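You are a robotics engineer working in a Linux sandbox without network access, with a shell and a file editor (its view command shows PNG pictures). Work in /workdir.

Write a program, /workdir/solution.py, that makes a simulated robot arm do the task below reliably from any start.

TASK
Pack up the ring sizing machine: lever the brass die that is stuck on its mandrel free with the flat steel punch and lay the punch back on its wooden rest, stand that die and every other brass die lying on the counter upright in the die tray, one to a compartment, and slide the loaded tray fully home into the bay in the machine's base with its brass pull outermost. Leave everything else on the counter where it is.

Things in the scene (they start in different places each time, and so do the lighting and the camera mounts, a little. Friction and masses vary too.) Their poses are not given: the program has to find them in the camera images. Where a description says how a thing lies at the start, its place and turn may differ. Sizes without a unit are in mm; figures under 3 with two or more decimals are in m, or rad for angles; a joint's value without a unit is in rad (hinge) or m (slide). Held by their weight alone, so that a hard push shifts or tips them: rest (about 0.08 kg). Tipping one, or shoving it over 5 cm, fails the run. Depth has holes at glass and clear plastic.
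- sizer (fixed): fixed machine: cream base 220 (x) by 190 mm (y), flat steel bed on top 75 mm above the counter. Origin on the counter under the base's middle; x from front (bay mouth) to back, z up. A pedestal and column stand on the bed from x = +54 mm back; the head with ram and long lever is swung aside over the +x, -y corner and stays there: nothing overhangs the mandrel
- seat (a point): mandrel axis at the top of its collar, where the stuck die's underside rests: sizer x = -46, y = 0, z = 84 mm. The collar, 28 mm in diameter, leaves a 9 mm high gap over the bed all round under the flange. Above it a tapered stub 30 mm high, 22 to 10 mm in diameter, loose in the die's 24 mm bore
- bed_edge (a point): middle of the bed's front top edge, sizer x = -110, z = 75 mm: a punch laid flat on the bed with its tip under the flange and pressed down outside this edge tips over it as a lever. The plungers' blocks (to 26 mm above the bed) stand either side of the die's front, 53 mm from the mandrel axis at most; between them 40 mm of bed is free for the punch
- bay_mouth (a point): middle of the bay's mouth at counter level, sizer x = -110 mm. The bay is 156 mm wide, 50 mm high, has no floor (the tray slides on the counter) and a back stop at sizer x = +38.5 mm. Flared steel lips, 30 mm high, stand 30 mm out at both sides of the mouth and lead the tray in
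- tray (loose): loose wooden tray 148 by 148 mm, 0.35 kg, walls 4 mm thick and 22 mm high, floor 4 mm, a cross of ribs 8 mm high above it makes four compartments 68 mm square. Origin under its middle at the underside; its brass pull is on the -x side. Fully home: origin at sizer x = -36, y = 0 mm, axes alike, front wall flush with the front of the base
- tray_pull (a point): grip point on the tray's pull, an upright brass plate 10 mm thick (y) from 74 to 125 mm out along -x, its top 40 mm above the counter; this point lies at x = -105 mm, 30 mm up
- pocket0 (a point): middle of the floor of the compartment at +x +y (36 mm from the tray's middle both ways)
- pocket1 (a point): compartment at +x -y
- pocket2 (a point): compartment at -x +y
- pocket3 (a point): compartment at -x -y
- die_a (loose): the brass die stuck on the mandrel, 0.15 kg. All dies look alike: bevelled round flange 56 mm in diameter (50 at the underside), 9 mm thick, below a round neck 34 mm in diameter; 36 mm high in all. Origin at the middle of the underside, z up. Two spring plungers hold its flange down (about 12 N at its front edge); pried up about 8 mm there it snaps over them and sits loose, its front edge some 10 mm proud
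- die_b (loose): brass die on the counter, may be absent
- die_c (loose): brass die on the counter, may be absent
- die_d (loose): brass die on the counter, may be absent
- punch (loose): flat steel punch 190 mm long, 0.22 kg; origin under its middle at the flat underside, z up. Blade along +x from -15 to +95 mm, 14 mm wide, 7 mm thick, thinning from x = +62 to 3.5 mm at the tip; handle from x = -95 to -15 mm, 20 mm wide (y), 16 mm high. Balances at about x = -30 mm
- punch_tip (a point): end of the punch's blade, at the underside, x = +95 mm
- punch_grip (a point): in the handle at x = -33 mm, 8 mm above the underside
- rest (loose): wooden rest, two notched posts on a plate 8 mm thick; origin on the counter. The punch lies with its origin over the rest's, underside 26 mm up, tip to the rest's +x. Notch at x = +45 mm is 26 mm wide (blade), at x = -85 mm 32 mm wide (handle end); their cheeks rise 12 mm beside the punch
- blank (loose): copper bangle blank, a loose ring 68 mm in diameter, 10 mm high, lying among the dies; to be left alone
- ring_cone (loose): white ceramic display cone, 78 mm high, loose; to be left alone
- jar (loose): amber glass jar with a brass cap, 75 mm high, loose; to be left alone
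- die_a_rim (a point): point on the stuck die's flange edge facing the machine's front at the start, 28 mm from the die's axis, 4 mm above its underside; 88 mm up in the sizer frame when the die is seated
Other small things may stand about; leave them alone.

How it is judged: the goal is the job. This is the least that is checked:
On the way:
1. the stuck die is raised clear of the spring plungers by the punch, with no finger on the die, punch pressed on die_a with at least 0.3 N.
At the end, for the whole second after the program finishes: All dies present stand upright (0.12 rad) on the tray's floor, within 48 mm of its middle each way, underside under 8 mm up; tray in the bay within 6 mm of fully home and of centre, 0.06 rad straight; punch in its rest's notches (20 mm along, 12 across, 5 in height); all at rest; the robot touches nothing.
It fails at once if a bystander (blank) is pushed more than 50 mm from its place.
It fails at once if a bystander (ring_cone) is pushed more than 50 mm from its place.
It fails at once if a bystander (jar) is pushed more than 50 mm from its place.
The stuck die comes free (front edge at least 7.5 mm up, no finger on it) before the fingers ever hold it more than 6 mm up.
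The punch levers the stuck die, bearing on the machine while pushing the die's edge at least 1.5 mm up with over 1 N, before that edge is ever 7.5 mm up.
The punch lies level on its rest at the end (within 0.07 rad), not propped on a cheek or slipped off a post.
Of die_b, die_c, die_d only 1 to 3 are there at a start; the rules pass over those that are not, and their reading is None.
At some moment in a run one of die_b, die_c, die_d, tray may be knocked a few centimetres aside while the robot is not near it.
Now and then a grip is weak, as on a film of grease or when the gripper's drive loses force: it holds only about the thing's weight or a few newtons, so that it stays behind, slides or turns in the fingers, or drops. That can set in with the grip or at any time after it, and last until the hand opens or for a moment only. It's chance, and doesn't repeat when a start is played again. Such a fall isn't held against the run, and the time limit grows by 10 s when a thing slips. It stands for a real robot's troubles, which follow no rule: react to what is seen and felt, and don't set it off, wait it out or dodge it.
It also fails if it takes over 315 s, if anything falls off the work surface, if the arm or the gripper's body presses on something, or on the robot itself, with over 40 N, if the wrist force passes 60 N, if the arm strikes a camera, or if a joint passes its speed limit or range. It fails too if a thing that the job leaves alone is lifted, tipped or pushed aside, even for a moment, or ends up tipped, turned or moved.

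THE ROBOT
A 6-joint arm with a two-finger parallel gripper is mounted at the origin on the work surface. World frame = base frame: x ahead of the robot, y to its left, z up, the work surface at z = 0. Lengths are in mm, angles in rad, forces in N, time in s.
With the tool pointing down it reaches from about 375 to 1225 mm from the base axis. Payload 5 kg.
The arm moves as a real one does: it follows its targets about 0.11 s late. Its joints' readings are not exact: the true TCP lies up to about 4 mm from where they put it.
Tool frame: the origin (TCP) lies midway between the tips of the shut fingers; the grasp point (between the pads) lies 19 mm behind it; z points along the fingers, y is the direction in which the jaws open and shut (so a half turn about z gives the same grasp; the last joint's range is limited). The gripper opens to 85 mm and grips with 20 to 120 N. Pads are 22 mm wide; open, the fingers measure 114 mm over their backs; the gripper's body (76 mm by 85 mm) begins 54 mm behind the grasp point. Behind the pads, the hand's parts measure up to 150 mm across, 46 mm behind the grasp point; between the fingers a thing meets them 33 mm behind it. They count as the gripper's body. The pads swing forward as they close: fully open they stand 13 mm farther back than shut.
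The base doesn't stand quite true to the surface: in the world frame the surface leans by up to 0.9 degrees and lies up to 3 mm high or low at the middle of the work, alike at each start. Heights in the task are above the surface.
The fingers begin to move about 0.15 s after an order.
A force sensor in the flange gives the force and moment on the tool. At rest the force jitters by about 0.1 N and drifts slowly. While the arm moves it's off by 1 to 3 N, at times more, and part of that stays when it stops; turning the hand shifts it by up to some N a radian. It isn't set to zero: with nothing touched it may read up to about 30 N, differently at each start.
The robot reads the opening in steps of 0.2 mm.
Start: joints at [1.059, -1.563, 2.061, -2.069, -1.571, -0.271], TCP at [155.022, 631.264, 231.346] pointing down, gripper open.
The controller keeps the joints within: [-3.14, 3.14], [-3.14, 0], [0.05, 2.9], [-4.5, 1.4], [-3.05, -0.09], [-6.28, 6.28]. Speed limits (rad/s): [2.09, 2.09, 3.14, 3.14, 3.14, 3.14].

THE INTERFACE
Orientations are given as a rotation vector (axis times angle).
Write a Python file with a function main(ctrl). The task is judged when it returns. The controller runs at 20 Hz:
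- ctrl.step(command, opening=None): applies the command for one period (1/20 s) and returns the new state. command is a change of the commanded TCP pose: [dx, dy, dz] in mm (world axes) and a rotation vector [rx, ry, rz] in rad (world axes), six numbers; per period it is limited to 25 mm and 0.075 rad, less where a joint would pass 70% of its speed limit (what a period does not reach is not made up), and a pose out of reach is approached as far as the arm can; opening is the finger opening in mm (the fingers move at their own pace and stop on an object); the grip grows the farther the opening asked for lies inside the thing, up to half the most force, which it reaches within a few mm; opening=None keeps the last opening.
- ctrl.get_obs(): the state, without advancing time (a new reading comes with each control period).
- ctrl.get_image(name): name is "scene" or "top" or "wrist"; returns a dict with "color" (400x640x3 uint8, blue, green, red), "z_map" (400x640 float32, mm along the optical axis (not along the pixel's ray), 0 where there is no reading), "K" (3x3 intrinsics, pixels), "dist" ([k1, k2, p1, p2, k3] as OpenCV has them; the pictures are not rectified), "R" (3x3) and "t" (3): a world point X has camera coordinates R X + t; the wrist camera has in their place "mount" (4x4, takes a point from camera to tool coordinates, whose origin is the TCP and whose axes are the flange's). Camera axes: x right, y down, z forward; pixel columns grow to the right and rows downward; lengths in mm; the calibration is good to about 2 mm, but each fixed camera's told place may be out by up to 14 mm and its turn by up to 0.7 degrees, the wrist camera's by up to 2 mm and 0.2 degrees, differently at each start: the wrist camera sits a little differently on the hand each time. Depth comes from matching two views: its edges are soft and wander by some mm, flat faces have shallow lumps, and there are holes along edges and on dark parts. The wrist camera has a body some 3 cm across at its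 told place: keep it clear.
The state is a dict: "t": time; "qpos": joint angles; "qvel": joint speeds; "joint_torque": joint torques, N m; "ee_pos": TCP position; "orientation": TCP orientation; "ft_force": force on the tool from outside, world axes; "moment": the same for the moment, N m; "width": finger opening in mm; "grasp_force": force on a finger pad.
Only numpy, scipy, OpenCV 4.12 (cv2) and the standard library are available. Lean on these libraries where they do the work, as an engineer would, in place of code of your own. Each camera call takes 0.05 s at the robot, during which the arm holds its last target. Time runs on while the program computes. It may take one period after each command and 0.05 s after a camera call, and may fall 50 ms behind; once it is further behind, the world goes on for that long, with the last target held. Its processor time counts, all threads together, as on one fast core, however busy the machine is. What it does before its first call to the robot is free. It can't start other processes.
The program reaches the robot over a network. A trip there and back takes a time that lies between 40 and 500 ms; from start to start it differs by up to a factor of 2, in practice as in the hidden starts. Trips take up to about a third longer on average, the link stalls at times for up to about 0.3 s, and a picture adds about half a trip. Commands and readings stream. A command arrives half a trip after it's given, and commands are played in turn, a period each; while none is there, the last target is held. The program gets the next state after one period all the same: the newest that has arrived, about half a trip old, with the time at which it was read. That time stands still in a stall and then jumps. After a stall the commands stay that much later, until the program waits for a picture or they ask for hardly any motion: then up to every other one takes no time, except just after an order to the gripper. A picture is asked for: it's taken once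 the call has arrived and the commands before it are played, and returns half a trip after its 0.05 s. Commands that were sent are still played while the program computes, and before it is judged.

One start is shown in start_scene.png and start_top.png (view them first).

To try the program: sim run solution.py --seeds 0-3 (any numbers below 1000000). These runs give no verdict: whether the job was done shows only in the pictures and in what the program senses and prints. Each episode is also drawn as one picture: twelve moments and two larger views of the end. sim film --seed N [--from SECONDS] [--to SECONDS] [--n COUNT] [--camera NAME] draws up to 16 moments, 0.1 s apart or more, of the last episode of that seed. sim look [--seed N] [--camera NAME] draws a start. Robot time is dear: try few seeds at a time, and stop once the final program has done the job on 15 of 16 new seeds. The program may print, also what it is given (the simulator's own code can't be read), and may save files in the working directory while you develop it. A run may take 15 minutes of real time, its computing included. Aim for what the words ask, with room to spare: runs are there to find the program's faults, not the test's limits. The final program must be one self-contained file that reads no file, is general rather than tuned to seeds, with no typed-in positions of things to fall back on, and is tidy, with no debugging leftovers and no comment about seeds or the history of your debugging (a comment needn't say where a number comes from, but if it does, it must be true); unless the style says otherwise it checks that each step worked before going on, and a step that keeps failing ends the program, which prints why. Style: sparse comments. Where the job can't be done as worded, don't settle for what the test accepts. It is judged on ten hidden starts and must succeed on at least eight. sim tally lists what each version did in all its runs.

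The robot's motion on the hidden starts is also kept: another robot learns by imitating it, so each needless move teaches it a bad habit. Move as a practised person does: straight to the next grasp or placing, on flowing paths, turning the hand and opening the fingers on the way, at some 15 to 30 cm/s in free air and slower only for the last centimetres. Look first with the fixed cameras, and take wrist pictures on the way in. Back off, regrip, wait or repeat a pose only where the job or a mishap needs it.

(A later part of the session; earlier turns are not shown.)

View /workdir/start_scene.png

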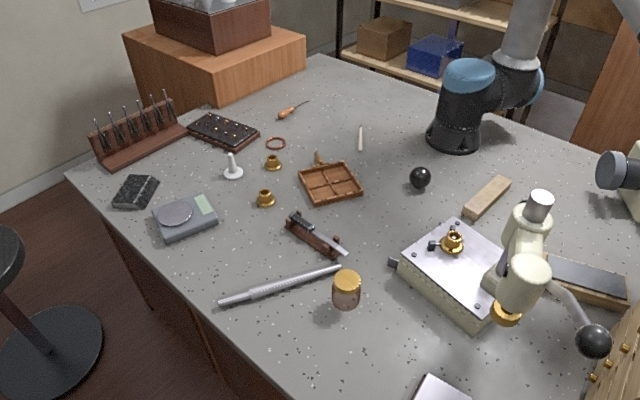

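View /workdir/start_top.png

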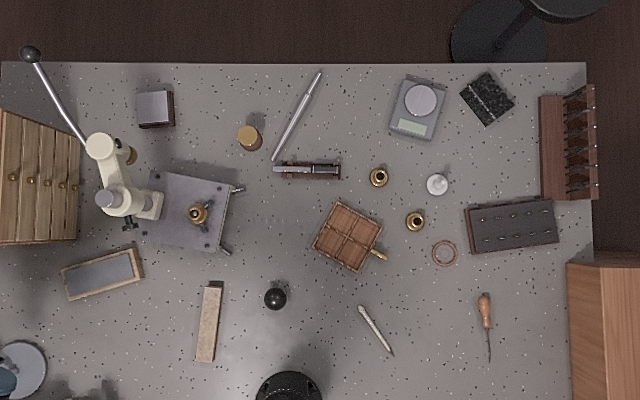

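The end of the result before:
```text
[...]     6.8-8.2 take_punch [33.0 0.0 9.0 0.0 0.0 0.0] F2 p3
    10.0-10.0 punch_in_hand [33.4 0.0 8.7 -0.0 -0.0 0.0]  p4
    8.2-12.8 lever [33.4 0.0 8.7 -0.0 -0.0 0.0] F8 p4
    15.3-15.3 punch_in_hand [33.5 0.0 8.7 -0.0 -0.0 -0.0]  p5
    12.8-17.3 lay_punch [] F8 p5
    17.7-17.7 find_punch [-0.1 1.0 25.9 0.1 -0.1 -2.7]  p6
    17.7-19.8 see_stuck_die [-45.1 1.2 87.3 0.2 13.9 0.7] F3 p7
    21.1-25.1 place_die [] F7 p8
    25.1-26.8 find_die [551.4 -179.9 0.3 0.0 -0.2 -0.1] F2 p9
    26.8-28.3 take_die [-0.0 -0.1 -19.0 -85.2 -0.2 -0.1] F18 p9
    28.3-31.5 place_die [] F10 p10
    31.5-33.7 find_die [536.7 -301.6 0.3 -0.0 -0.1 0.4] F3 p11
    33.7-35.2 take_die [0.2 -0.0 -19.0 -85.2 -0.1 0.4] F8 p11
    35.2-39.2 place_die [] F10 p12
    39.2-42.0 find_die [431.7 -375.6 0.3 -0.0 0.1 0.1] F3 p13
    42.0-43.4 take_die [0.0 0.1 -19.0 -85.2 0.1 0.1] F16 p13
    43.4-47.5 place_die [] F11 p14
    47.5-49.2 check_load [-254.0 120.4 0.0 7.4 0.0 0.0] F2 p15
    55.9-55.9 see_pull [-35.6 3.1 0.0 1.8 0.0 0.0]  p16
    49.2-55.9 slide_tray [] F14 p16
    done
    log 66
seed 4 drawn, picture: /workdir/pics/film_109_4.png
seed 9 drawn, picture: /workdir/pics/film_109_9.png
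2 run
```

```bash
cd /workdir && sim run solution.py --seeds 100-107 2>&1 | tail -70
```

```text
seed 100: ran (48.07 s, 1.83 s of it while the program computed)
  peaks (forces smoothed over 0.04 s; joint_speed as a share of its limit): {'wrist_N': 10.21, 'joint_speed': 0.33}
  printed:
    done
seed 101: ran (55.43 s, 2.38 s of it while the program computed)
  peaks (forces smoothed over 0.04 s; joint_speed as a share of its limit): {'wrist_N': 10.95, 'joint_speed': 0.29}
  printed:
    28 s: the grip was lost
    stopped: the punch's rest stands in the tray's way into the bay, and is not to be moved
seed 102: ran (43.47 s, 1.57 s of it while the program computed)
  peaks (forces smoothed over 0.04 s; joint_speed as a share of its limit): {'wrist_N': 9.53, 'joint_speed': 0.35}
  printed:
    done
seed 103: ran (41.97 s, 1.67 s of it while the program computed)
  peaks (forces smoothed over 0.04 s; joint_speed as a share of its limit): {'wrist_N': 9.25, 'joint_speed': 0.32}
  printed:
    done
seed 104: ran (45.35 s, 1.7 s of it while the program computed)
  peaks (forces smoothed over 0.04 s; joint_speed as a share of its limit): {'wrist_N': 8.09, 'joint_speed': 0.32}
  printed:
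    done
seed 105: ran (50.42 s, 1.88 s of it while the program computed)
  peaks (forces smoothed over 0.04 s; joint_speed as a share of its limit): {'wrist_N': 8.74, 'joint_speed': 0.28}
  printed:
    done
seed 106: ran (57.24 s, 2.02 s of it while the program computed)
  peaks (forces smoothed over 0.04 s; joint_speed as a share of its limit): {'wrist_N': 10.67, 'joint_speed': 0.31}
  printed:
    done
seed 107: ran (41.79 s, 1.5 s of it while the program computed)
  peaks (forces smoothed over 0.04 s; joint_speed as a share of its limit): {'wrist_N': 9.88, 'joint_speed': 0.32}
  printed:
    done
seed 100 drawn, picture: /workdir/pics/film_117_100.png
seed 101 drawn, picture: /workdir/pics/film_117_101.png
seed 102 drawn, picture: /workdir/pics/film_117_102.png
seed 103 drawn, picture: /workdir/pics/film_117_103.png
seed 104 drawn, picture: /workdir/pics/film_117_104.png
seed 105 drawn, picture: /workdir/pics/film_117_105.png
seed 106 drawn, picture: /workdir/pics/film_117_106.png
seed 107 drawn, picture: /workdir/pics/film_117_107.png
8 run
```

View /workdir/pics/film_117_101.png

View /workdir/pics/film_117_100.png

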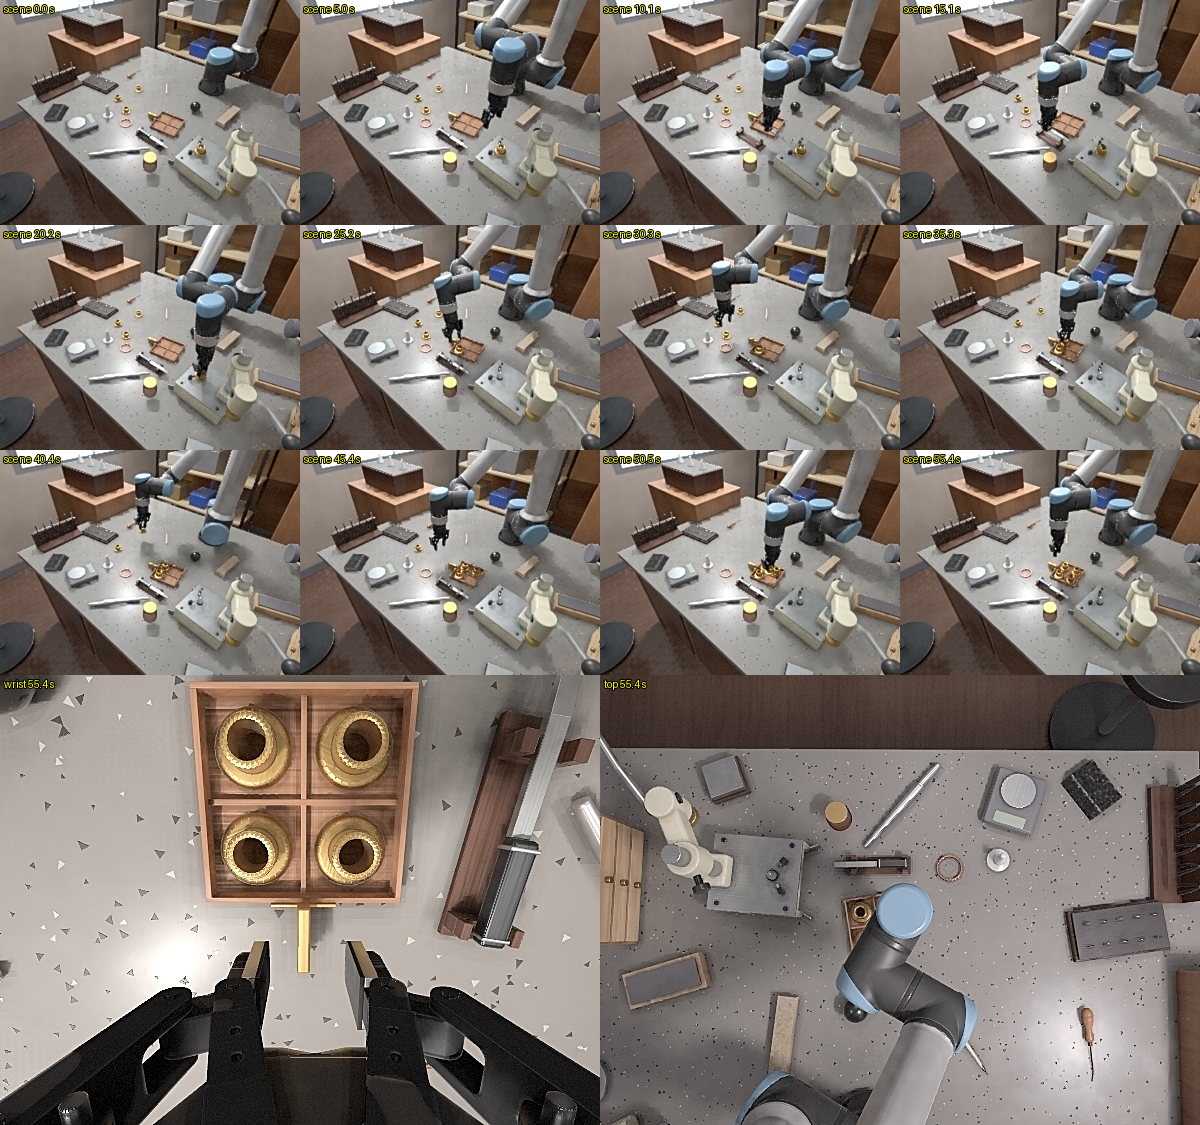

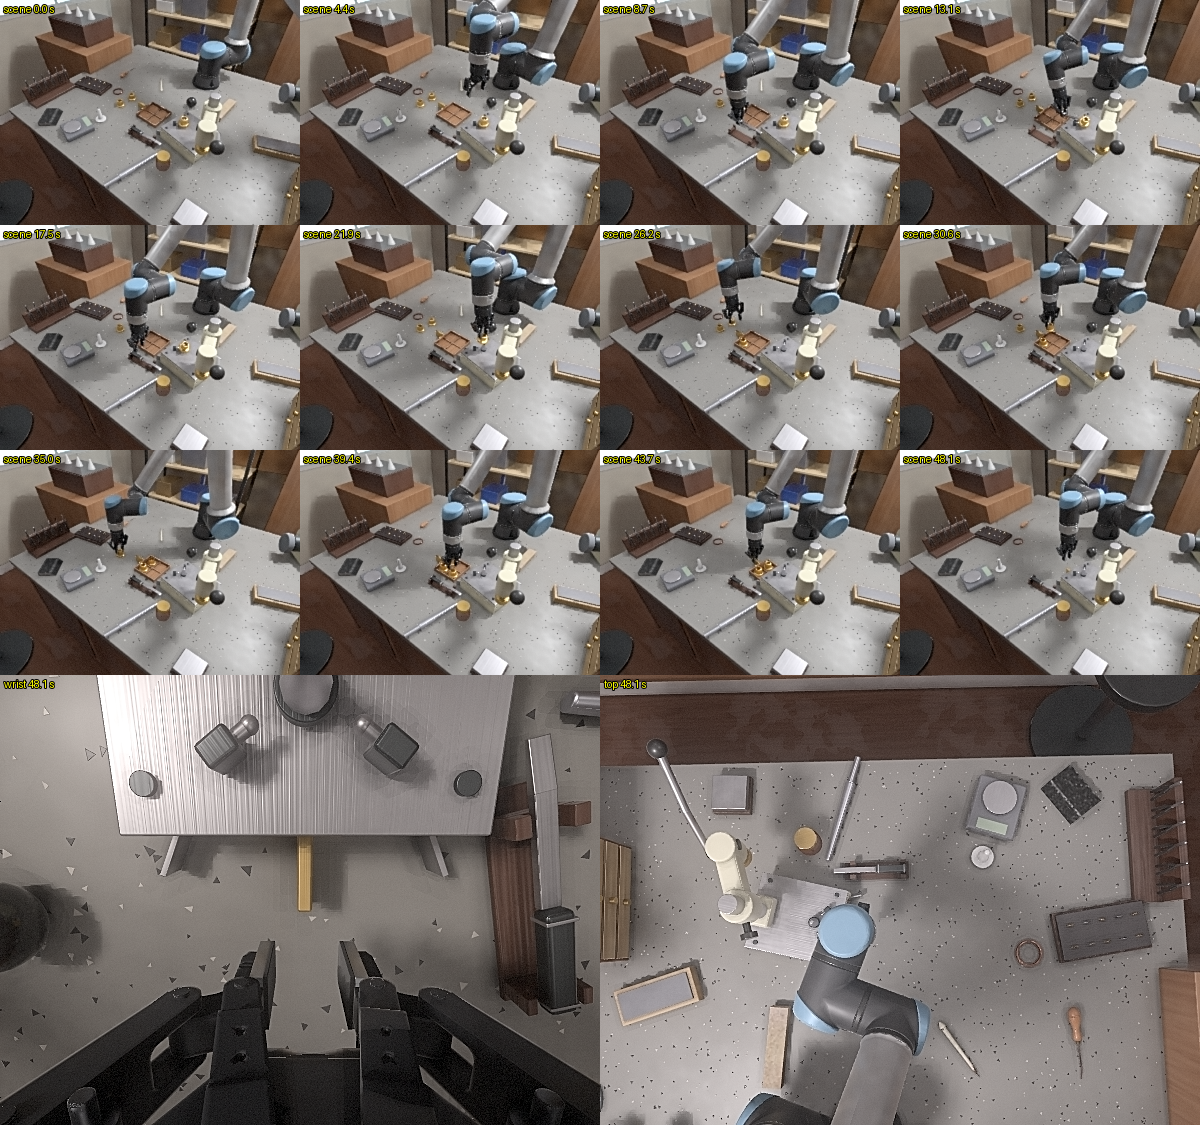

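```bash
cd /workdir && sim run solution.py --seeds 108-115 2>&1 | tail -70; python3 - <<'E'
import cv2,glob,numpy as np
ims=[cv2.imread(glob.glob(f'/workdir/pics/film_*_{s}.png')[0])[675:] for s in range(102,108)]
ims=[cv2.putText(cv2.resize(i,(900,338)),str(s),(380,30),0,1,(0,0,255),2) for i,s in zip(ims,range(102,108))]
cv2.imwrite('a.png',np.vstack([np.hstack(ims[k:k+2]) for k in (0,2,4)]))
E
```

View /workdir/a.png

```text
seed 108: ran (48.77 s, 1.74 s of it while the program computed)
  peaks (forces smoothed over 0.04 s; joint_speed as a share of its limit): {'wrist_N': 8.2, 'joint_speed': 0.29}
  printed:
    done
seed 109: ran (44.67 s, 1.58 s of it while the program computed)
  peaks (forces smoothed over 0.04 s; joint_speed as a share of its limit): {'wrist_N': 9.06, 'joint_speed': 0.3}
  printed:
    done
seed 110: ran (59.18 s, 2.16 s of it while the program computed)
  peaks (forces smoothed over 0.04 s; joint_speed as a share of its limit): {'wrist_N': 9.86, 'joint_speed': 0.26}
  printed:
    done
seed 111: ran (51.03 s, 2.48 s of it while the program computed)
  peaks (forces smoothed over 0.04 s; joint_speed as a share of its limit): {'wrist_N': 9.9, 'joint_speed': 0.33}
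  printed:
    done
seed 112: ran (55.2 s, 1.93 s of it while the program computed)
  peaks (forces smoothed over 0.04 s; joint_speed as a share of its limit): {'wrist_N': 8.21, 'joint_speed': 0.27}
  printed:
    30 s: the grip was lost
    done
seed 113: ran (48.78 s, 1.83 s of it while the program computed)
  peaks (forces smoothed over 0.04 s; joint_speed as a share of its limit): {'wrist_N': 10.23, 'joint_speed': 0.33}
  printed:
    done
seed 114: ran (45.33 s, 2.37 s of it while the program computed)
  peaks (forces smoothed over 0.04 s; joint_speed as a share of its limit): {'wrist_N': 7.78, 'joint_speed': 0.34}
  printed:
    done
seed 115: ran (51.88 s, 1.79 s of it while the program computed)
  peaks (forces smoothed over 0.04 s; joint_speed as a share of its limit): {'wrist_N': 10.31, 'joint_speed': 0.31}
  printed:
    done
seed 108 drawn, picture: /workdir/pics/film_125_108.png
seed 109 drawn, picture: /workdir/pics/film_125_109.png
seed 110 drawn, picture: /workdir/pics/film_125_110.png
seed 111 drawn, picture: /workdir/pics/film_125_111.png
seed 112 drawn, picture: /workdir/pics/film_125_112.png
seed 113 drawn, picture: /workdir/pics/film_125_113.png
seed 114 drawn, picture: /workdir/pics/film_125_114.png
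seed 115 drawn, picture: /workdir/pics/film_125_115.png
8 run
```

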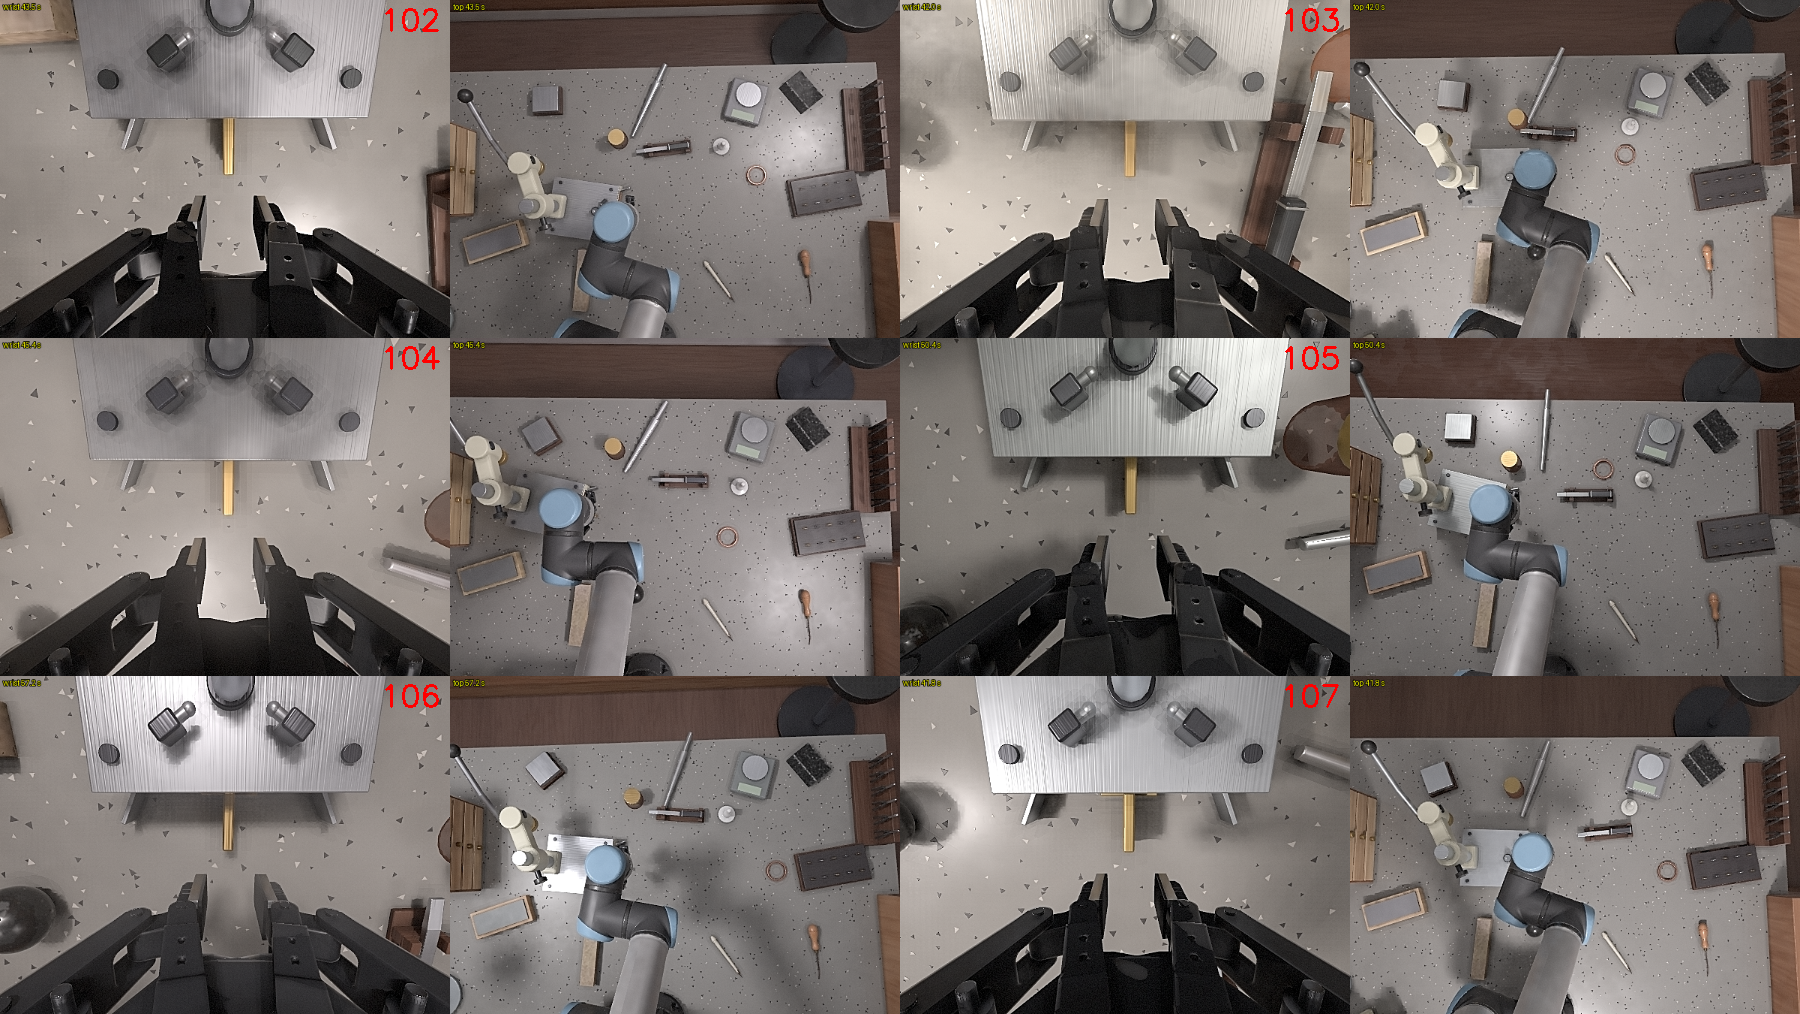

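```bash
cd /workdir && python3 - <<'E'
import cv2,glob,numpy as np
S=range(108,116)
ims=[cv2.imread(glob.glob(f'/workdir/pics/film_*_{s}.png')[0])[675:] for s in S]
ims=[cv2.putText(cv2.resize(i,(900,338)),str(s),(380,30),0,1,(0,0,255),2) for i,s in zip(ims,S)]
cv2.imwrite('a.png',np.vstack([np.hstack(ims[k:k+2]) for k in (0,2,4,6)]))
E
sim tally | tail -4; grep -n "open(\|import \|seed" solution.py; awk 'length>120' solution.py | wc -l
```

View /workdir/a.png

```text
version 14, dev.py: 9 runs, on seeds 31,37-44; peak wrist force 13 N, highest fall 14 mm, largest shift of a thing to be left alone 0 mm
version 15, dev.py: 10 runs, on seeds 45-50; peak wrist force 10 N, highest fall 12 mm, largest shift of a thing to be left alone 0 mm
version 16, dev.py: 2 runs, on seeds 4,9; peak wrist force 10 N, highest fall 0 mm, largest shift of a thing to be left alone 0 mm
version 17, solution.py as it stands: 16 runs, on seeds 100-115; peak wrist force 11 N, highest fall 0 mm, largest shift of a thing to be left alone 0 mm
6:import itertools
8:import cv2
9:import numpy as np
10:from numpy.linalg import inv, norm
11:from scipy import interpolate, ndimage, optimize, spatial
12:from scipy.spatial.transform import Rotation
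0
```

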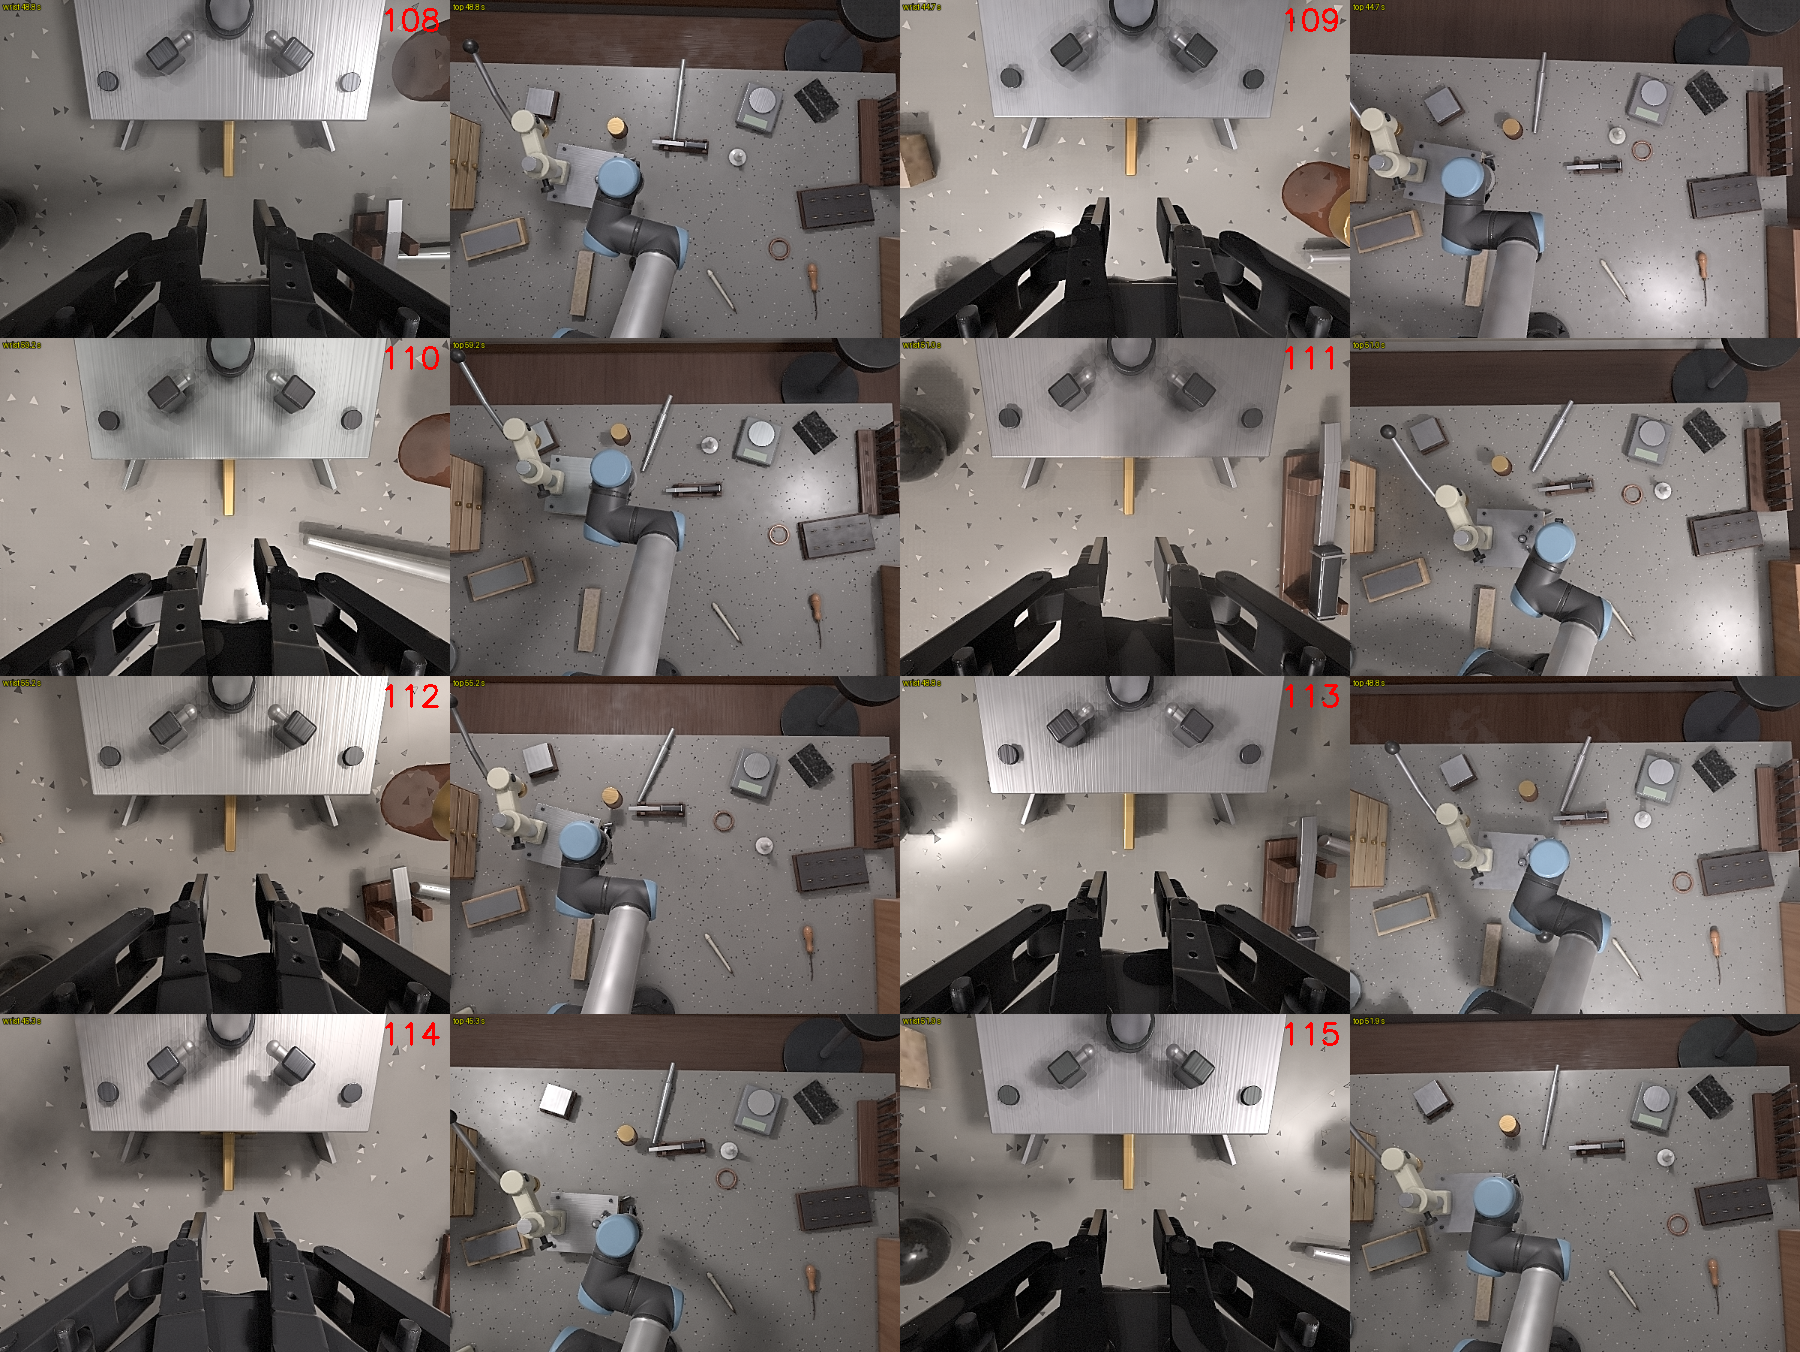

